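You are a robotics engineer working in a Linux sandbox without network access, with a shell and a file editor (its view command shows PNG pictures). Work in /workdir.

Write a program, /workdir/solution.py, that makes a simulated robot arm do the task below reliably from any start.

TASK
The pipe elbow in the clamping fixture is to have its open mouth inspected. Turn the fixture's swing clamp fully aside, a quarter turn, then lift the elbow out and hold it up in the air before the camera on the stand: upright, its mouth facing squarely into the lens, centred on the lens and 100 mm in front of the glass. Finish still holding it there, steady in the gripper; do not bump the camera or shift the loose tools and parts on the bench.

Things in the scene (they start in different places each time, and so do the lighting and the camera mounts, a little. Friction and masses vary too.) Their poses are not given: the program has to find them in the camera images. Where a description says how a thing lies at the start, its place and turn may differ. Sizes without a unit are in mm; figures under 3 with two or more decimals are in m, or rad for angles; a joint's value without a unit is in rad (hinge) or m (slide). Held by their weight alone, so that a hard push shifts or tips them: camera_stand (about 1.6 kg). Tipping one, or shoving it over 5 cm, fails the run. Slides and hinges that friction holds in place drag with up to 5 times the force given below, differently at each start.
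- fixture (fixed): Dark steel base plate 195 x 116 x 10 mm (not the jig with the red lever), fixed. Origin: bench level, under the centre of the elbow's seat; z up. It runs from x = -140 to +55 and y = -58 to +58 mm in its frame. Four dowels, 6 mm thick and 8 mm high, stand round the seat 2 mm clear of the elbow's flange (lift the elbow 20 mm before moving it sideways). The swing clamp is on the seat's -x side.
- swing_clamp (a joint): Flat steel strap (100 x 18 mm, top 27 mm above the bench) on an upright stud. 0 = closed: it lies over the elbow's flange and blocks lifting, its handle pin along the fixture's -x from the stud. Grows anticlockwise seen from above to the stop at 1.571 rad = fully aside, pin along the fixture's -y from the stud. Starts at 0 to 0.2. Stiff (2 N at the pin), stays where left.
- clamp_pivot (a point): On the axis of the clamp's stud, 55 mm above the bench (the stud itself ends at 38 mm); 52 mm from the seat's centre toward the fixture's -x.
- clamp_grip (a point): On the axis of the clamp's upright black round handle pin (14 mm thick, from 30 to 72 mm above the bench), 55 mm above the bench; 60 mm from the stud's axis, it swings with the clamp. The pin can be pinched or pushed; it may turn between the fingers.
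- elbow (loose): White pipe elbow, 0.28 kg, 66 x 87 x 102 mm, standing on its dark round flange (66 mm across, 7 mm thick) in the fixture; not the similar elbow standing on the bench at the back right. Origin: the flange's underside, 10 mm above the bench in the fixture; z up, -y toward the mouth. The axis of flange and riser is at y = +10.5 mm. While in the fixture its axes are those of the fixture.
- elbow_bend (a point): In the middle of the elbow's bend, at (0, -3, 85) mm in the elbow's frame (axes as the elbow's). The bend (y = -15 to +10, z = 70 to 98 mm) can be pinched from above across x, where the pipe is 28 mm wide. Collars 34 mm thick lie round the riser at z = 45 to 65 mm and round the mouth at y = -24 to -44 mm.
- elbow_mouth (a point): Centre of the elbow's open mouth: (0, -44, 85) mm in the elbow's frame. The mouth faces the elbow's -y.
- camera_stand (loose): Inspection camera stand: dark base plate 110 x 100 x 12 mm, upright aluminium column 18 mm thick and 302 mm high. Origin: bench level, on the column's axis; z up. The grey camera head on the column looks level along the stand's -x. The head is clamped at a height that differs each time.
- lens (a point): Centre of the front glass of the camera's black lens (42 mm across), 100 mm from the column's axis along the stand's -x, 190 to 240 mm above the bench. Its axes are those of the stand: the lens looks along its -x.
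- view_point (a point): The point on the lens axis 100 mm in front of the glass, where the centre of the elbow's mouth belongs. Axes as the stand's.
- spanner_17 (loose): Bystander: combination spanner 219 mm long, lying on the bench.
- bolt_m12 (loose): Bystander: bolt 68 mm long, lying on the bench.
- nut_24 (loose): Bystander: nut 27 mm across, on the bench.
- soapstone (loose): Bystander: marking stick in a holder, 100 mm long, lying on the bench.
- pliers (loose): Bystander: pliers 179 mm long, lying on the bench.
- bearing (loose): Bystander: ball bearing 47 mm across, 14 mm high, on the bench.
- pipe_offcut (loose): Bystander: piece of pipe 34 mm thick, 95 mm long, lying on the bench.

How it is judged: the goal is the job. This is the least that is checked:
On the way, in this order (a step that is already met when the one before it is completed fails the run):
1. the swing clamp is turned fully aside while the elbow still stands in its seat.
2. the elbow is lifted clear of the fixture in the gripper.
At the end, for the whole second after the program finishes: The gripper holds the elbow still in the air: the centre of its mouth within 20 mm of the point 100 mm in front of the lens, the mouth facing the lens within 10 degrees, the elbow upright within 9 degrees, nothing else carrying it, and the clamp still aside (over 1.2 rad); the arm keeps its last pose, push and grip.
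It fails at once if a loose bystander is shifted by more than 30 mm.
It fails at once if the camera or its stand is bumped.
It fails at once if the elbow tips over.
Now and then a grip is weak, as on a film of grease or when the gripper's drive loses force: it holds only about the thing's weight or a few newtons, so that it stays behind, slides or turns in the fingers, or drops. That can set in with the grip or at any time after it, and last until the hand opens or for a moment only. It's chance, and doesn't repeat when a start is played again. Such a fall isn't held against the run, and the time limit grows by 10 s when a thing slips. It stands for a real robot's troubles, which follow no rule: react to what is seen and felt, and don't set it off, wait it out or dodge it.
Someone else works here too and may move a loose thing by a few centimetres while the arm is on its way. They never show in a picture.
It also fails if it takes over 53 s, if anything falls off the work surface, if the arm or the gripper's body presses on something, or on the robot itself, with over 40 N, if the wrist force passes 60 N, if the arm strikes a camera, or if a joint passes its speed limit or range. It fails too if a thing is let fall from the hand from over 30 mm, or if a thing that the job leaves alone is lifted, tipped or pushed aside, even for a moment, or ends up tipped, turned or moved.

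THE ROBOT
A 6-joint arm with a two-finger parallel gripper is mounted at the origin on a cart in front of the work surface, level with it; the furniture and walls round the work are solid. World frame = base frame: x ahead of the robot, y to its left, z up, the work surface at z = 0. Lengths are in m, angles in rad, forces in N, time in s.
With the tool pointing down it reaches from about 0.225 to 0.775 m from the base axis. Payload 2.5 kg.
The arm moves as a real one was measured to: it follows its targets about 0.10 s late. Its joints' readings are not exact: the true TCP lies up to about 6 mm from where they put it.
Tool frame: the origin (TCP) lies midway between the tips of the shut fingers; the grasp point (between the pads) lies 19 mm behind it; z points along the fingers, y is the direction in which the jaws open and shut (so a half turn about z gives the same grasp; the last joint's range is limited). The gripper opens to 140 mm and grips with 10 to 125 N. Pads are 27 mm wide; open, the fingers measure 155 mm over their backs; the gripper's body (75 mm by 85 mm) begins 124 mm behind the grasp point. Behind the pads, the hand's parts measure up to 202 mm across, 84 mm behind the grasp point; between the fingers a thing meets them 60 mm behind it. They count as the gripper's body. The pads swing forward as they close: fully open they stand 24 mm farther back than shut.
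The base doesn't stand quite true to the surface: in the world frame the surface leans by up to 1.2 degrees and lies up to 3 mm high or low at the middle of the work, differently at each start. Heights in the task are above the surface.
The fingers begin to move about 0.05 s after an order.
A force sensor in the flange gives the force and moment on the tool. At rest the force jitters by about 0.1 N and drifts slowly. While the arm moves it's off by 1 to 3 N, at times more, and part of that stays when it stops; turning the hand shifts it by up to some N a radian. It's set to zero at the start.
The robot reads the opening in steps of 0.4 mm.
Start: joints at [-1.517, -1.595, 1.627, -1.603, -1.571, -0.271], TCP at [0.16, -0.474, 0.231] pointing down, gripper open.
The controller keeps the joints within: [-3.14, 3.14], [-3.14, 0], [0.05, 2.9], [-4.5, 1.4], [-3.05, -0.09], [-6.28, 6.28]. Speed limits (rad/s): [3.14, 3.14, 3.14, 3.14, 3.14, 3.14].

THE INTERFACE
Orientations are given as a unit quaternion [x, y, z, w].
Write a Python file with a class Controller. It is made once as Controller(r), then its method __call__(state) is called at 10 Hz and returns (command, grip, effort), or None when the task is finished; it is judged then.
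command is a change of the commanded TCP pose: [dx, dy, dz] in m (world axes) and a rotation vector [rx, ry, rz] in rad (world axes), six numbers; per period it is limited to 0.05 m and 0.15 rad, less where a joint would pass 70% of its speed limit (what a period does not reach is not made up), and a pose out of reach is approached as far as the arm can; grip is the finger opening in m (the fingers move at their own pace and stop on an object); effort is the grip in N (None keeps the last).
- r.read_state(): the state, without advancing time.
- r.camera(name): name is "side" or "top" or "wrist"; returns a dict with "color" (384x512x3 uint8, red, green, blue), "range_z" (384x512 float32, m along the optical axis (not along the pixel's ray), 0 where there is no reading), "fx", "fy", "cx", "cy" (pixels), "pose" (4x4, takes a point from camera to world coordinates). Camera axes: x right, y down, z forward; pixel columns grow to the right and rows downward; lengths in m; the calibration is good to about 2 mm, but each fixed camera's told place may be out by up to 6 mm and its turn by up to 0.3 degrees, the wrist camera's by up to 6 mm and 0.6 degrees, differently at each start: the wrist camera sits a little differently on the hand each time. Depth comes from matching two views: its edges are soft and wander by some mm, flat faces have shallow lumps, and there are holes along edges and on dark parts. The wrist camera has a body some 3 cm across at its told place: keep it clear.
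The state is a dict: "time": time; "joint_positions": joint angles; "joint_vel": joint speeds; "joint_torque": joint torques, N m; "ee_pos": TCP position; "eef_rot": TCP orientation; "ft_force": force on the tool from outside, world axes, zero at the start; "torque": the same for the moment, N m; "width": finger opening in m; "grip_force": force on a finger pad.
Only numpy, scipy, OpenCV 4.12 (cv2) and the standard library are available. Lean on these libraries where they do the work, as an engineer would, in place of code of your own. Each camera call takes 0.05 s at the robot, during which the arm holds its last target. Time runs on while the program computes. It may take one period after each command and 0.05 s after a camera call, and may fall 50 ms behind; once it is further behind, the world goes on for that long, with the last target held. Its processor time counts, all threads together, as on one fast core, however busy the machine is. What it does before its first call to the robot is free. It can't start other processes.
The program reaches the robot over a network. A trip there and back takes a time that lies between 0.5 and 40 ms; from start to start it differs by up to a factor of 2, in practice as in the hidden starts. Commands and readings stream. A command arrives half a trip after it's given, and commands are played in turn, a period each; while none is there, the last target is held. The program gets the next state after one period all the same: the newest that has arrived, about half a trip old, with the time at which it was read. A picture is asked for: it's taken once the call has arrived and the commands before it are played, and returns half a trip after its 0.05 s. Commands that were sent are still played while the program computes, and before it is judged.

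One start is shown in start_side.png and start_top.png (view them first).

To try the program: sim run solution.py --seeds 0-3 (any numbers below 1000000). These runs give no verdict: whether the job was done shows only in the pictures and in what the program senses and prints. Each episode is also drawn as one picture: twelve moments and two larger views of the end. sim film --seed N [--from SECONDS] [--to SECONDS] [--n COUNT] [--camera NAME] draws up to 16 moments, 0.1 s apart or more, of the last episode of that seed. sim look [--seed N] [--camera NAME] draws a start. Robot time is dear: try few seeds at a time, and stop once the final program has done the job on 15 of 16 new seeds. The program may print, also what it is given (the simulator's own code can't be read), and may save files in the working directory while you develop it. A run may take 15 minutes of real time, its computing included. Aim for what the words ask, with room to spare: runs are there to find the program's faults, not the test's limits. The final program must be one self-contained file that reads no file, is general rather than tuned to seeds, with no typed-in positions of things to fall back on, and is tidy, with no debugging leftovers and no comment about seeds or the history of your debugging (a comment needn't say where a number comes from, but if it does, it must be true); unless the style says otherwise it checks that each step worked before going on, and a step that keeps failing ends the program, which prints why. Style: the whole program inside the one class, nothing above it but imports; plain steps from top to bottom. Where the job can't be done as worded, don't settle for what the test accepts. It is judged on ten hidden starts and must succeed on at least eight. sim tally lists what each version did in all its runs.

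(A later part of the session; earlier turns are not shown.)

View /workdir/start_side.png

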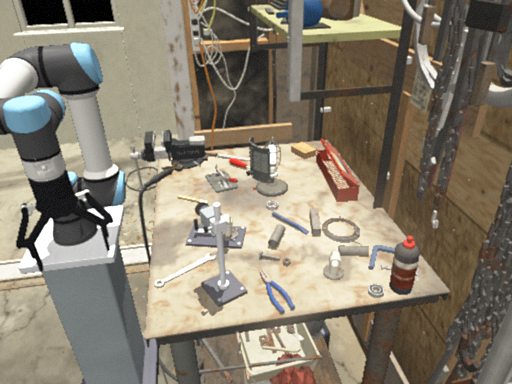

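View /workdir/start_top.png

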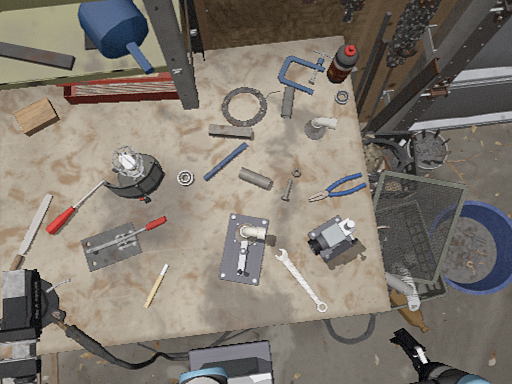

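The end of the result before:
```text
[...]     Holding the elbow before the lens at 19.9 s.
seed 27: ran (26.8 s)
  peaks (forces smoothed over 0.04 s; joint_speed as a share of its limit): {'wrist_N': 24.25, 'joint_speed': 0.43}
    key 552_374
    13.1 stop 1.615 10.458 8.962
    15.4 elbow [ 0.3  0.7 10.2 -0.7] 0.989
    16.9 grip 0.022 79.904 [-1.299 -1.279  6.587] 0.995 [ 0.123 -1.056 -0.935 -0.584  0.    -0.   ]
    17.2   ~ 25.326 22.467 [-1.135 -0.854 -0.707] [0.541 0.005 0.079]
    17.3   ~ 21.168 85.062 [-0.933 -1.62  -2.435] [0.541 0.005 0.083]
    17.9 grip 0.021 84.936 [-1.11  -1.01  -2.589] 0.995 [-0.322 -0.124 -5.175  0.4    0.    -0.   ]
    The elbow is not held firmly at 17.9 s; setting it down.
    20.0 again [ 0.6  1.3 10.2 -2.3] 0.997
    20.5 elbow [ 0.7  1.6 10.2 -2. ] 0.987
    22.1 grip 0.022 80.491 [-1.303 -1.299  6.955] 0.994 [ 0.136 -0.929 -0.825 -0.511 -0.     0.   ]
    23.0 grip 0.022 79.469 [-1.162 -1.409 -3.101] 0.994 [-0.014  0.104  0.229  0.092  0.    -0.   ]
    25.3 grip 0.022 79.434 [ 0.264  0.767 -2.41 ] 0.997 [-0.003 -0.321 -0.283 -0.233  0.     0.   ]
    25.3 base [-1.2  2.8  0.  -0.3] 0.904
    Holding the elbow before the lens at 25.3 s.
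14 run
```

```bash
cd /workdir; cat > chk2.py <<'E'
import pickle,glob,numpy as np,cv2
from numpy.linalg import inv
from solution import Controller
R=[]
for k in sorted({f[2:-10] for f in glob.glob('k/*')}):
    cam,st,m=pickle.load(open(sorted(glob.glob('k/%s_*'%k))[-1],'rb'))
    c=Controller(None);c.state=st;cam={**cam,'pose':cam['pose']@c.frame(m)};c.wrist=lambda:cam
    e,sh=c.see_elbow(c.tool()@inv(c.hand(c.PINCH,-np.pi/2,c.PINCH_LEAN)),c.IN_JAWS)
    im=cv2.resize(cam['color'][:230,200:340,::-1],None,fx=2,fy=2,interpolation=cv2.INTER_CUBIC)
    for d,r in((0,.017),(.1,.021),(.1,0)):
        a=np.linspace(0,6.28,24);p=c.MOUTH+np.c_[r*np.cos(a),0*a-d,r*np.sin(a)];q=c.transform(inv(cam['pose'])@e,p)
        for x,y,z in q: cv2.circle(im,(int((x/z*cam['fx']+cam['cx']-200)*2),int((y/z*cam['fy']+cam['cy'])*2)),2,(0,0,255),-1)
    R.append(im)
cv2.imwrite('a.png',np.vstack([np.hstack(R[:7]),np.hstack(R[7:14])]))
E
python3 chk2.py; cat solution.py
```

View /workdir/a.png

```text
import cv2
import numpy as np
from numpy.linalg import inv, norm
from scipy import ndimage
from scipy.optimize import least_squares
from scipy.spatial.transform import Rotation
from scipy.special import expit


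class Controller:
    """Swings the clamp aside, lifts the elbow out and shows its mouth to the camera.

    Poses are 4x4 matrices. The elbow's frame has its origin under the flange's
    centre, the stand's frame on the column's axis at the height of the lens.
    Steps that take time are generators yielding one command per period.
    """

    FIXTURE_PLATE = (-0.140, 0.055, 0.058, 0.010)  # x from, x to, half width, top
    STAND_PLATE = (-0.055, 0.055, 0.050, 0.012)
    PIVOT = np.array([-0.052, 0.0])        # fixture frame
    PIN_ARM = 0.060
    CLAMP_STOP = 1.571
    MOUTH = np.array([0.0, -0.0545, 0.085])  # elbow frame
    PINCH = np.array([0.0, -0.0145, 0.069])  # TCP in the elbow frame
    PINCH_LEAN = 0.15
    LENS = np.array([-0.1, 0.0, 0.0])      # stand frame
    VIEW_POINT = np.array([-0.2, 0.0, 0.0])
    TRAVEL_HEIGHT = 0.36                   # fingertips pass over the stand's column
    PINCH_OPENING = 0.054
    EMPTY = 0.012                          # a smaller opening holds no elbow
    EFFORT = 80.0
    UPRIGHT = [0, 1, 2, 5]                 # what a fit may change of x, y, z, rx, ry, rz
    IN_JAWS = [0, 1, 2, 3]

    def __init__(self, r):
        self.r = r
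        self.opening = 0.14
        self.mount_error = np.zeros(3)     # wrist camera's place, in its own axes
        self.script = self.job()

    def __call__(self, state):
        self.trace(state)
        self.state = state
        try:
            command = next(self.script, None)
        except RuntimeError as error:
            print(f"Stopped at {state['time']:.1f} s: {error}")
            return None
        return None if command is None else (command, self.opening, self.EFFORT)

    # ------------------------------------------------------------------ the job

    def job(self):
        self.target = self.tool()
        yield from self.survey()
        yield from self.open_clamp()
        for _ in range(4):
            if (yield from self.pick_elbow()) and (yield from self.present_elbow()):
                print(f"Holding the elbow before the lens at {self.state['time']:.1f} s.")
                return
            yield from self.release_elbow()
            yield from self.find_elbow()
        raise RuntimeError("the elbow does not stay in the gripper")

    def survey(self):
        """Find stand and fixture from above, then measure both with the wrist camera."""
        points, colours, bench = self.levelled(self.r.camera("top"), steepest=np.inf)
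        self.stand = bench @ self.find_stand(points)
        self.fixture = bench @ self.find_fixture(points, colours)
        pictures = [self.r.camera("wrist")]

        over_stand = self.stand @ self.hand([-0.17, 0, self.TRAVEL_HEIGHT - self.stand[2, 3]], 0, 0.35)
        yield from self.move(self.at_travel_height(self.target), over_stand)
        pictures.append(self.r.camera("wrist"))
        self.calibrate_wrist(pictures)
        self.measure_stand()

        overview = self.fixture @ self.hand([-0.04, 0.05, 0.22], -np.pi / 2, 0.3)
        yield from self.move(self.at_travel_height(overview), overview)
        self.measure_fixture()

    def open_clamp(self):
        """Push the pin round with the back of the shut fingers until the stop is felt."""
        for _ in range(3):
            self.opening = 0.0
            start = self.clamp_angle
            yield from self.move(self.shifted(self.pusher(start, 0.013), 0.06))
            yield from self.wait_for_fingers()
            if (yield from self.move(self.pusher(start, 0.013), speed=0.1, max_force=12)):
                yield from self.swing(start)
            yield from self.move(self.target @ self.frame([0, 0.010, 0]), speed=0.1, settle=False)
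            yield from self.move(self.target @ self.frame([0, 0, -0.085]), settle=False)
            self.opening = self.PINCH_OPENING
            yield from self.move(self.fixture @ self.hand([-0.015, 0.035, 0.16], -np.pi / 2, 0.25))
            self.measure_fixture()
            if self.clamp_angle > self.CLAMP_STOP - 0.07:
                return
        raise RuntimeError(f"the clamp stays at {self.clamp_angle:.2f} rad")

    def swing(self, start):
        """Follow the pin's arc, creeping over the last part until the force rises at the stop."""
        free = self.state["ft_force"]
        yield from self.move(self.pusher(start), speed=0.05, settle=False)
        near_stop = max(start, self.CLAMP_STOP - 0.1)
        sweep = start + (near_stop - start) * self.ramp(int(14 * (near_stop - start)) + 2)
        creep = np.arange(near_stop, self.CLAMP_STOP + 0.15, 0.012)
        limit = 25.0
        for angle in *sweep, *creep:
            yield self.command(self.pusher(angle))
            push = (self.state["ft_force"] - free) @ self.target[:3, 1]
            if push > limit:
                self.note("stop", angle, push, limit)
                return
            if angle >= near_stop:
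                limit = min(limit, max(push, 0) + 6)

    def pusher(self, angle, gap=0.0):
        """Hand pose `gap` behind the pin, leaning away from the stand the more the nearer it is."""
        outward = -np.array([np.cos(angle), np.sin(angle)])
        behind = np.array([outward[1], -outward[0]])
        lens = self.transform(inv(self.fixture) @ self.stand, self.LENS)
        lean = np.interp(norm(lens[:2] - self.PIVOT), [0.15, 0.23], [0.42, 0.1])
        tip = self.PIVOT + self.PIN_ARM * outward + (0.014 + gap) * behind - [0, 0.01 * lean]
        return self.fixture @ self.frame([*tip, 0.047], [-lean, 0, 0]) @ self.hand([0, 0, 0], angle + np.pi, 0)

    def pick_elbow(self):
        """Pinch the bend and lift it just clear of the dowels; True if it came along firmly."""
        pinch = self.hand(self.PINCH, -np.pi / 2, self.PINCH_LEAN)
        self.opening = self.PINCH_OPENING
        self.held = None
        for _ in range(3):
            yield from self.move(self.elbow @ pinch @ self.frame([0, 0, -0.055]))
            before = self.elbow
            self.elbow, share = self.see_elbow(before, self.UPRIGHT)
            self.note("elbow", inv(self.fixture) @ self.elbow, share)
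            if share < 0.7:
                return False
            if self.difference(before, self.elbow)[0] < 0.008:
                break
        if not (yield from self.move(self.elbow @ pinch, speed=0.1, max_force=12)):
            return False
        self.opening = 0.0
        yield from self.wait_for_fingers()
        self.held = inv(self.target) @ self.elbow
        if self.slip() > 0.006:
            return False
        yield from self.move(self.shifted(self.target, 0.025), speed=0.06)
        return self.slip() < 0.003 and self.grip_is_firm()

    def present_elbow(self):
        """Carry the elbow to the view point; True once it is seen to rest there."""
        yield from self.move(self.clear_of_stand(self.target), self.showing(), speed=0.2)
        slips, confirmed = 0, False
        for _ in range(8):
            slip = self.slip()
            slips += slip > 0.002
            if slip > 0.012 or slips > 1 or not self.grip_is_firm():
                return False
            if not confirmed and not self.stand_in_place():
                yield from self.move(self.shifted(self.showing(), 0.15), speed=0.2)
                before = self.stand
                self.measure_stand()
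                confirmed = self.difference(before, self.stand)[0] < 0.008
            miss, turn = self.difference(self.tool(), self.showing())
            self.note("miss", miss, turn)
            if miss > 0.004 or turn > 0.035:
                yield from self.move(self.showing(), speed=0.2)
            elif slip > 0.002:
                yield from self.wait(4)
            else:
                return True
        raise RuntimeError("the stand does not stay where it is measured")

    def showing(self):
        """Hand pose that puts the mouth on the view point, facing the lens."""
        mouth = self.stand @ self.frame(self.VIEW_POINT, [0, 0, np.pi / 2])
        return mouth @ self.frame(-self.MOUTH) @ inv(self.held)

    def clear_of_stand(self, pose):
        """Waypoint between a pose just over the seat and the view point: over the pin, off the lens."""
        back = max(0.0, (inv(self.stand) @ pose)[0, 3] + 0.25)
        return self.frame([0, 0, 0.06] - back * self.stand[:3, 0]) @ pose

    def release_elbow(self):
        """Set the elbow down where it was picked up, if it is still in the hand, and let go."""
        if self.held is not None and self.state["width"] > self.EMPTY:
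            print(f"The elbow is not held firmly at {self.state['time']:.1f} s; setting it down.")
            down = self.elbow @ inv(self.held)
            if self.difference(self.target, down)[0] > 0.04:
                above = self.shifted(down, 0.025)
                yield from self.move(self.clear_of_stand(above), above, speed=0.2)
                self.slip()
            if self.state["width"] > self.EMPTY:
                yield from self.move(self.elbow @ inv(self.held), speed=0.04, max_force=10)
        self.opening = self.PINCH_OPENING
        yield from self.wait_for_fingers()
        yield from self.move(self.shifted(self.target, 0.055))

    def find_elbow(self):
        """Look for the elbow where it stood, and failing that all round from above."""
        pose, share = self.see_elbow(self.elbow, self.UPRIGHT)
        self.note("again", inv(self.fixture) @ pose, share)
        if share > 0.85 and self.difference(pose, self.elbow)[0] < 0.006:
            self.elbow = pose
            return
        print(f"Searching for the elbow at {self.state['time']:.1f} s.")
        self.opening = 0.14
        middle = (self.elbow[:3, 3] + self.transform(self.stand, self.VIEW_POINT)) / 2
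        lookout = self.hand([*middle[:2], self.TRAVEL_HEIGHT], self.yaw(self.stand), 0.2)
        yield from self.move(self.at_travel_height(self.target), lookout)
        points, colours, bench = self.levelled(self.wrist())
        fits = []
        for top in self.elbow_tops(points, colours):
            centre = [*top[:, :2].mean(0), top[:, 2].max() - 0.102]
            for yaw in np.arange(8) * np.pi / 4:
                guess = self.frame(centre, [0, 0, yaw]) @ self.frame([0, 0.024, 0])
                fits.append(self.fit(self.elbow_shape, top, guess, self.UPRIGHT, 0.0007))
                self.note("cand", *fits[-1])
        pose, share = max(fits, key=lambda fit: fit[1], default=(None, 0.0))
        if share < 0.7:
            raise RuntimeError("the elbow fell and is not to be seen standing upright")
        self.elbow = bench @ pose
        bend = self.transform(inv(self.stand) @ self.elbow, self.PINCH)
        if bend[0] > -0.17 and abs(bend[1]) < 0.11:
            raise RuntimeError("the elbow fell too near the camera to be picked up")
        above = self.elbow @ self.hand(self.PINCH, -np.pi / 2, self.PINCH_LEAN)
        self.opening = self.PINCH_OPENING
        yield from self.move(self.at_travel_height(above), settle=False)

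    # ------------------------------------------------------------------- motion

    def move(self, *poses, speed=0.35, max_force=np.inf, settle=True):
        """Run smoothly through the poses; False if the hand meets over `max_force`."""
        free = self.state["ft_force"]
        poses = [self.target, *poses]
        legs = [self.difference(a, b) for a, b in zip(poses, poses[1:])]
        times = np.cumsum([0] + [max(length / speed, turn / 1.2, 0.01) for length, turn in legs])
        for time in times[-1] * self.ramp(int(15.7 * times[-1]) + 2):
            leg = min(np.searchsorted(times, time), len(legs)) - 1
            step = self.change(poses[leg], poses[leg + 1])
            step *= (time - times[leg]) / (times[leg + 1] - times[leg])
            pose = self.frame(poses[leg][:3, 3] + step[:3], step[3:])
            pose[:3, :3] = pose[:3, :3] @ poses[leg][:3, :3]
            yield self.command(pose)
            if norm(self.state["ft_force"] - free) > max_force:
                return False
        if not settle:
            return True
        for _ in range(10):
            yield np.zeros(6)
            miss, turn = self.difference(self.tool(), self.target)
            if norm(self.state["ft_force"] - free) > max_force:
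                return False
            if miss < 0.0006 and turn < 0.003:
                return True
        raise RuntimeError(f"the arm stays {1000 * miss:.0f} mm and {turn:.2f} rad from its target")

    def command(self, pose):
        step, self.target = self.change(self.target, pose), pose
        return step

    @staticmethod
    def wait(periods):
        yield from np.zeros((periods, 6))

    def wait_for_fingers(self):
        yield from self.wait(2)
        for _ in range(25):
            width = self.state["width"]
            yield np.zeros(6)
            if abs(self.state["width"] - width) < 0.0003:
                return

    # ---------------------------------------------------------------- measuring

    def calibrate_wrist(self, pictures):
        """Correct the wrist camera's place from the corners of the open fingertips."""
        camera = pictures[-1]
        grey = np.max([picture["color"].mean(2) for picture in pictures], axis=0)
        corners = self.transform(inv(camera["pose"]) @ self.tool(),
                                 np.array([[0.0135, -0.07, -0.024], [0.0135, 0.07, -0.024]]))

        def project(error):
            ray = (corners - error)[:, :2] / (corners - error)[:, 2:]
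            return ray * [camera["fx"], camera["fy"]] + [camera["cx"], camera["cy"]]

        seen = []
        for u, v in np.round(project(0)).astype(int):
            patch = cv2.resize(grey[v - 25:v + 40, u - 30:u + 30], None, fx=4, fy=4)
            dark = patch < np.percentile(patch, 3) + 25
            labels, _ = ndimage.label(ndimage.binary_opening(dark, np.ones((9, 9))))
            rows, columns = np.nonzero(labels == np.bincount(labels[labels > 0]).argmax())
            edge = columns[rows == rows.min() + 8]
            inner = edge.max() + 1 if u < camera["cx"] else edge.min()
            seen.append([u - 30.5 + inner / 4, v - 25.5 + rows.min() / 4])
        error = least_squares(lambda e: (project(e) - seen).ravel(), np.zeros(3)).x
        self.note("mount", error * 1000)
        if norm(error) < 0.015:
            self.mount_error = error
        else:
            print("The fingertips were not found; using the wrist camera's told place.")

    def wrist(self):
        camera = self.r.camera("wrist")
        self.keep(camera)
        return {**camera, "pose": camera["pose"] @ self.frame(self.mount_error)}

    def find_stand(self, points):
        """The stand's pose: a blob shaped like the camera head, the column rising at one end."""
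        for blob in sorted(self.blobs(points, 0.18, 0.32), key=lambda blob: -points[blob, 2].max()):
            head = points[blob]
            if not 0.08 < norm(np.ptp(head[:, :2], axis=0)) < 0.2:
                continue
            centre = np.median(head, axis=0)
            back = head[np.argsort(head[:, 2])[-6:]].mean(0) - centre
            guess = self.frame(centre - [0, 0, 0.018], [0, 0, np.arctan2(back[1], back[0])])
            pose, share = self.fit(self.stand_shape, head, guess @ self.frame([0.04, 0, 0]), self.UPRIGHT, 0.003)
            self.note("stand?", pose, share, head[:, 2].max())
            if share > 0.7 and 0.175 < pose[2, 3] < 0.255:
                return pose
        raise RuntimeError("the camera stand is not to be seen")

    def measure_stand(self):
        """Update the stand's pose: its place from the camera head, its turn from the base plate."""
        points, _, bench = self.levelled(self.wrist())
        head = points[points[:, 2] > 0.15]
        pose = self.on_bench(inv(bench) @ self.stand) @ self.frame([0, 0, (inv(bench) @ self.stand)[2, 3]])
        for margin, tolerance in (0.06, 0.01), (0.015, 0.0015):
            head = head[self.stand_shape(self.transform(inv(pose), head)) < margin]
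            pose, _ = self.fit(self.stand_shape, head, pose, self.UPRIGHT, tolerance)
        base, score = self.fit_plate(self.STAND_PLATE, points, pose)
        self.note("stand head", pose, "base", base, score)
        if score > 0.6 and self.difference(base, self.on_bench(pose))[1] < 0.15:
            pose[:3, :3] = base[:3, :3]
        pose, share = self.fit(self.stand_shape, head, pose, [0, 1, 2], 0.0015)
        self.note("stand", bench @ pose, share, len(head))
        if share < 0.6:
            raise RuntimeError("the wrist camera does not find the stand's camera head")
        self.stand = bench @ pose

    def stand_in_place(self):
        """Whether the stand's base plate is seen where it is thought to be."""
        points, _, bench = self.levelled(self.wrist())
        expected = self.on_bench(inv(bench) @ self.stand)
        base, score = self.fit_plate(self.STAND_PLATE, points, expected)
        shift, turn = self.difference(base, expected)
        self.note("base", inv(expected) @ base, score)
        return score > 0.6 and shift < 0.008 and turn < 0.09

    def find_fixture(self, points, colours):
        """The fixture's pose: the white blob of the elbow's height with the plate under it."""
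        best, best_score = None, 0.4
        for top in self.elbow_tops(points, colours):
            centre = top[:, :2].mean(0)
            around = self.thinned(points[norm(points[:, :2] - centre, axis=1) < 0.2], 4000)
            for yaw in np.arange(0, 2 * np.pi, 0.1):
                pose = self.frame([*centre, 0], [0, 0, yaw]) @ self.frame([0, 0.022, 0])
                score = self.plate_score(self.FIXTURE_PLATE, self.transform(inv(pose), around))
                if score > best_score:
                    best, best_score = pose, score
        self.note("fixture?", best, best_score)
        if best is None:
            raise RuntimeError("the fixture with the elbow is not to be seen")
        return best

    def elbow_tops(self, points, colours):
        """The pale blobs as high and as small as the top of a standing elbow."""
        return [points[blob] for blob in self.blobs(points, 0.07, 0.32)
                if 0.085 < np.percentile(points[blob, 2], 90) < 0.13
                and np.ptp(points[blob, :2], axis=0).max() < 0.11 and colours[blob].min(1).mean() > 70]

    def plate_score(self, plate, points):
        """1 if the points are plate-high inside the plate's outline and bench-high round it."""
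        points = points[points[:, 2] < 0.12]
        outside = self.plate_outline(plate, points)
        height = np.clip(points[:, 2] / plate[3], 0, 1)
        inner, rim = height[outside < 0], height[(outside > 0) & (outside < 0.025)]
        return inner.mean() - rim.mean() if min(len(inner), len(rim)) > 50 else 0.0

    def fit_plate(self, plate, points, pose):
        """Fit a base plate's outline to the step in height; also its score."""
        pose = self.on_bench(pose)
        points = points[norm(points[:, :2] - pose[:2, 3], axis=1) < 0.19]
        low = points[points[:, 2] < plate[3] + 0.003]
        for softness in 0.005, 0.0015:
            local = self.transform(inv(pose), low)
            rim = self.thinned(local[abs(self.plate_outline(plate, local)) < 5 * softness], 2500)
            if len(rim) < 100:
                return pose, 0.0

            def correction(values):
                return self.frame([*values[:2], 0], [0, 0, 15 * values[2]])

            def height_error(values):
                outside = self.plate_outline(plate, self.transform(inv(correction(values)), rim))
                return rim[:, 2] - plate[3] * expit(-outside / softness)

            pose = pose @ correction(least_squares(height_error, np.zeros(3), loss="soft_l1", f_scale=0.002,
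                                                   x_scale=0.005, max_nfev=15).x)
        return pose, self.plate_score(plate, self.transform(inv(pose), points))

    def measure_fixture(self):
        """Update the poses of fixture and elbow and the clamp's angle from the wrist camera."""
        points, _, bench = self.levelled(self.wrist())
        pose, score = self.fit_plate(self.FIXTURE_PLATE, points, inv(bench) @ self.fixture)
        if score < 0.6:
            raise RuntimeError("the wrist camera does not find the fixture's plate")
        self.fixture = bench @ pose
        self.elbow = self.fixture @ self.frame([0, 0, self.FIXTURE_PLATE[3]])

        local = self.transform(inv(pose), points)
        strap = self.PIVOT - local[abs(local[:, 2] - 0.027) < 0.004, :2]
        radius, angles = norm(strap, axis=1), np.arctan2(strap[:, 1], strap[:, 0])
        handle = (radius > 0.02) & (radius < 0.05) & (angles > -0.5) & (angles < 2.1)
        if handle.sum() < 30:
            raise RuntimeError("the clamp's strap is not to be seen")
        self.clamp_angle = np.median(angles[handle])
        self.note("fixture", self.fixture, score, "clamp", self.clamp_angle, handle.sum())

    def see_elbow(self, pose, free):
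        """Fit the elbow near `pose` in a wrist picture; also the share that agrees (0: not there)."""
        points, colours = self.cloud(self.wrist())
        points = points[(norm(points - pose[:3, 3], axis=1) < 0.14) & (colours.max(1) > 55)]
        for margin in 0.02, 0.005:
            local = self.transform(inv(pose), points)
            near = self.elbow_shape(local) < margin
            pipe, flange = near & (local[:, 2] > 0.05), near & (norm(local[:, :2], axis=1) < 0.029)
            if pipe.sum() < 300:
                return pose, 0.0
            pose, share = self.fit(self.elbow_shape, points[pipe | flange if margin < 0.01 else pipe], pose, free, 0.001)
        return pose, share

    def slip(self):
        """Update the elbow's pose in the hand; how far its mouth or foot moved there (inf: gone)."""
        tool = self.tool()
        pose, share = self.see_elbow(tool @ self.held, self.IN_JAWS)
        self.note("grip", self.state["width"], self.state["grip_force"], self.state["ft_force"], share,
                  self.change(np.eye(4), inv(tool @ self.held) @ pose) * [1000, 1000, 1000, 57, 57, 57])
        if share < 0.7 or self.state["width"] < self.EMPTY:
            return np.inf
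        marks = np.array([self.MOUTH, [0, 0, 0.03]])
        moved = self.transform(pose, marks) - self.transform(tool @ self.held, marks)
        self.held = inv(tool) @ pose
        return norm(moved, axis=1).max()

    def grip_is_firm(self):
        return self.state["grip_force"] > self.EFFORT / 2

    # ------------------------------------------------------------- point clouds

    def cloud(self, camera, steepest=0.03):
        """World points and their colours, without the blur along depth edges."""
        depth = cv2.medianBlur(camera["range_z"], 3)
        jump = cv2.morphologyEx(depth, cv2.MORPH_GRADIENT, np.ones((3, 3)))
        v, u = np.nonzero((depth > 0) & (jump / (depth + 1e-6) < steepest))
        rays = np.column_stack([(u - camera["cx"]) / camera["fx"], (v - camera["cy"]) / camera["fy"], np.ones(len(u))])
        return self.transform(camera["pose"], rays * depth[v, u, None]), camera["color"][v, u]

    def levelled(self, camera, steepest=0.03):
        """Points within reach in a frame whose z = 0 is the bench, their colours, and that frame."""
        points, colours = self.cloud(camera, steepest)
        keep = (norm(points[:, :2], axis=1) < 0.85) & (points[:, 0] > 0.2) & (points[:, 2] > -0.04)
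        points, colours = points[keep], colours[keep]
        low = self.thinned(points[points[:, 2] < 0.03], 4000)
        rows, flat = np.column_stack([low[:, :2], np.ones(len(low))]), np.ones(len(low), bool)
        for tolerance in 0.01, 0.005, 0.003, 0.003, 0.002, 0.002:
            plane = np.linalg.lstsq(rows[flat], low[flat, 2], rcond=None)[0]
            flat = abs(rows @ plane - low[:, 2]) < tolerance
        bench = self.frame([0, 0, plane[2]], [plane[1], -plane[0], 0])
        return self.transform(inv(bench), points), colours, bench

    @staticmethod
    def blobs(points, low, high):
        """Indices of the separate clusters of points between two heights."""
        chosen = np.flatnonzero((points[:, 2] > low) & (points[:, 2] < high))
        cells = tuple(((points[chosen, :2] + 1) / 0.008).astype(int).T)
        grid = np.zeros((250, 250), bool)
        grid[cells] = True
        labels = ndimage.label(grid, np.ones((3, 3)))[0][cells]
        return [chosen[labels == label] for label in np.flatnonzero(np.bincount(labels) > 40)]

    def fit(self, shape, points, pose, free, tolerance):
        """Fit the `free` ones of a pose's x, y, z, rx, ry, rz; also the share of points that agree."""
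        if len(points) < 100:
            return pose, 0.0
        local = self.transform(inv(pose), self.thinned(points, 700))
        spread = np.diag([1, 1, 1, 15, 15, 15])[:, free]

        def correction(values):
            return self.frame(*np.split(spread @ values, 2))

        result = least_squares(lambda values: shape(self.transform(inv(correction(values)), local)),
                               np.zeros(len(free)), loss="cauchy", f_scale=tolerance, x_scale=0.005, max_nfev=20)
        return pose @ correction(result.x), np.mean(abs(result.fun) < 2 * tolerance)

    @staticmethod
    def thinned(points, count):
        return points[::len(points) // count + 1]

    # ------------------------------------------ shapes, as signed distances in m

    @staticmethod
    def solid(*excesses):
        """Distance to the solid in which all the excesses, square to each other, are negative."""
        excess = np.array(excesses)
        return norm(np.maximum(excess, 0), axis=0) + np.minimum(excess.max(0), 0)

    @staticmethod
    def plate_outline(plate, points):
        return np.max([plate[0] - points[:, 0], points[:, 0] - plate[1], abs(points[:, 1]) - plate[2]], axis=0)

    def elbow_shape(self, points):
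        x, y, z = 1000 * points.T
        riser, mouth = np.hypot(x, y), np.hypot(x, z - 85)
        off_centre_line = self.solid(y + 26, z - 59) - 26
        return np.min([self.solid(np.hypot(x, off_centre_line) - 14, np.maximum(-54.5 - y, -z)),
                       self.solid(riser - 33, abs(z - 3.5) - 3.5),
                       self.solid(riser - 17, abs(z - 55) - 10),
                       self.solid(mouth - 17, abs(y + 44.5) - 10)], axis=0) / 1000

    def stand_shape(self, points):
        x, y, z = 1000 * points.T
        barrel = np.hypot(y, z)
        return np.min([self.solid(barrel - 21, abs(x + 94) - 6),
                       self.solid(barrel - 18, abs(x + 76) - 14),
                       self.solid(abs(x + 40) - 23, abs(y) - 23, abs(z) - 23),
                       self.solid(abs(x) - 17, abs(y) - 17, abs(z) - 17),
                       self.solid(np.hypot(x, y) - 9, z - 112)], axis=0) / 1000

    # -------------------------------------------------------------------- poses

    def tool(self):
        return self.frame(self.state["ee_pos"], Rotation.from_quat(self.state["eef_rot"]).as_rotvec())

    def hand(self, position, heading, lean):
        """Fingers down, the wrist camera toward `heading`, the hand leaning back from it."""
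        return self.frame(position, Rotation.from_euler("ZYX", [heading, -lean, np.pi]).as_rotvec())

    def on_bench(self, pose):
        return self.frame([*pose[:2, 3], 0], [0, 0, self.yaw(pose)])

    def at_travel_height(self, pose):
        return self.shifted(pose, self.TRAVEL_HEIGHT - pose[2, 3])

    def shifted(self, pose, up):
        return self.frame([0, 0, up]) @ pose

    @staticmethod
    def frame(position, turn=(0, 0, 0)):
        pose = np.eye(4)
        pose[:3, :3] = cv2.Rodrigues(np.array(turn, float))[0]
        pose[:3, 3] = position
        return pose

    @staticmethod
    def transform(pose, points):
        return points @ pose[:3, :3].T + pose[:3, 3]

    @staticmethod
    def yaw(pose):
        return np.arctan2(pose[1, 0], pose[0, 0])

    @staticmethod
    def change(a, b):
        return np.r_[b[:3, 3] - a[:3, 3], Rotation.from_matrix(b[:3, :3] @ a[:3, :3].T).as_rotvec()]

    def difference(self, a, b):
        """Distance and angle between two poses."""
        step = self.change(a, b)
        return norm(step[:3]), norm(step[3:])

    @staticmethod
    def ramp(periods):
        return 0.5 - 0.5 * np.cos(np.pi * np.arange(1, periods + 1) / periods)

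    def note(self, *a):
        f = lambda x: (np.r_[x[:3, 3] * 1000, np.degrees(self.yaw(x))].round(1) if np.shape(x) == (4, 4) else np.round(x, 3)) if not isinstance(x, (str, type(None))) else x
        np.set_printoptions(suppress=True)
        print("%.1f" % self.state["time"], *map(f, a))

    def keep(self, camera):
        import pickle, os
        if not hasattr(self, "key"):
            self.key = "%.0f_%.0f" % (self.stand[0, 3] * 1000, -self.stand[1, 3] * 1000)
            print("key", self.key)
        if os.path.isdir("/workdir/k"):
            pickle.dump((camera, self.state, self.mount_error), open("/workdir/k/%s_%05.1f.pkl" % (self.key, self.state["time"]), "wb"))

    def trace(self, state):
        if getattr(self, "held", None) is not None and self.opening == 0:
            if abs(state["width"] - self.state["width"]) > 0.0005 or abs(state["grip_force"] - self.state["grip_force"]) > 4:
                self.note("  ~", state["width"] * 1000, state["grip_force"], state["ft_force"], state["ee_pos"])
```

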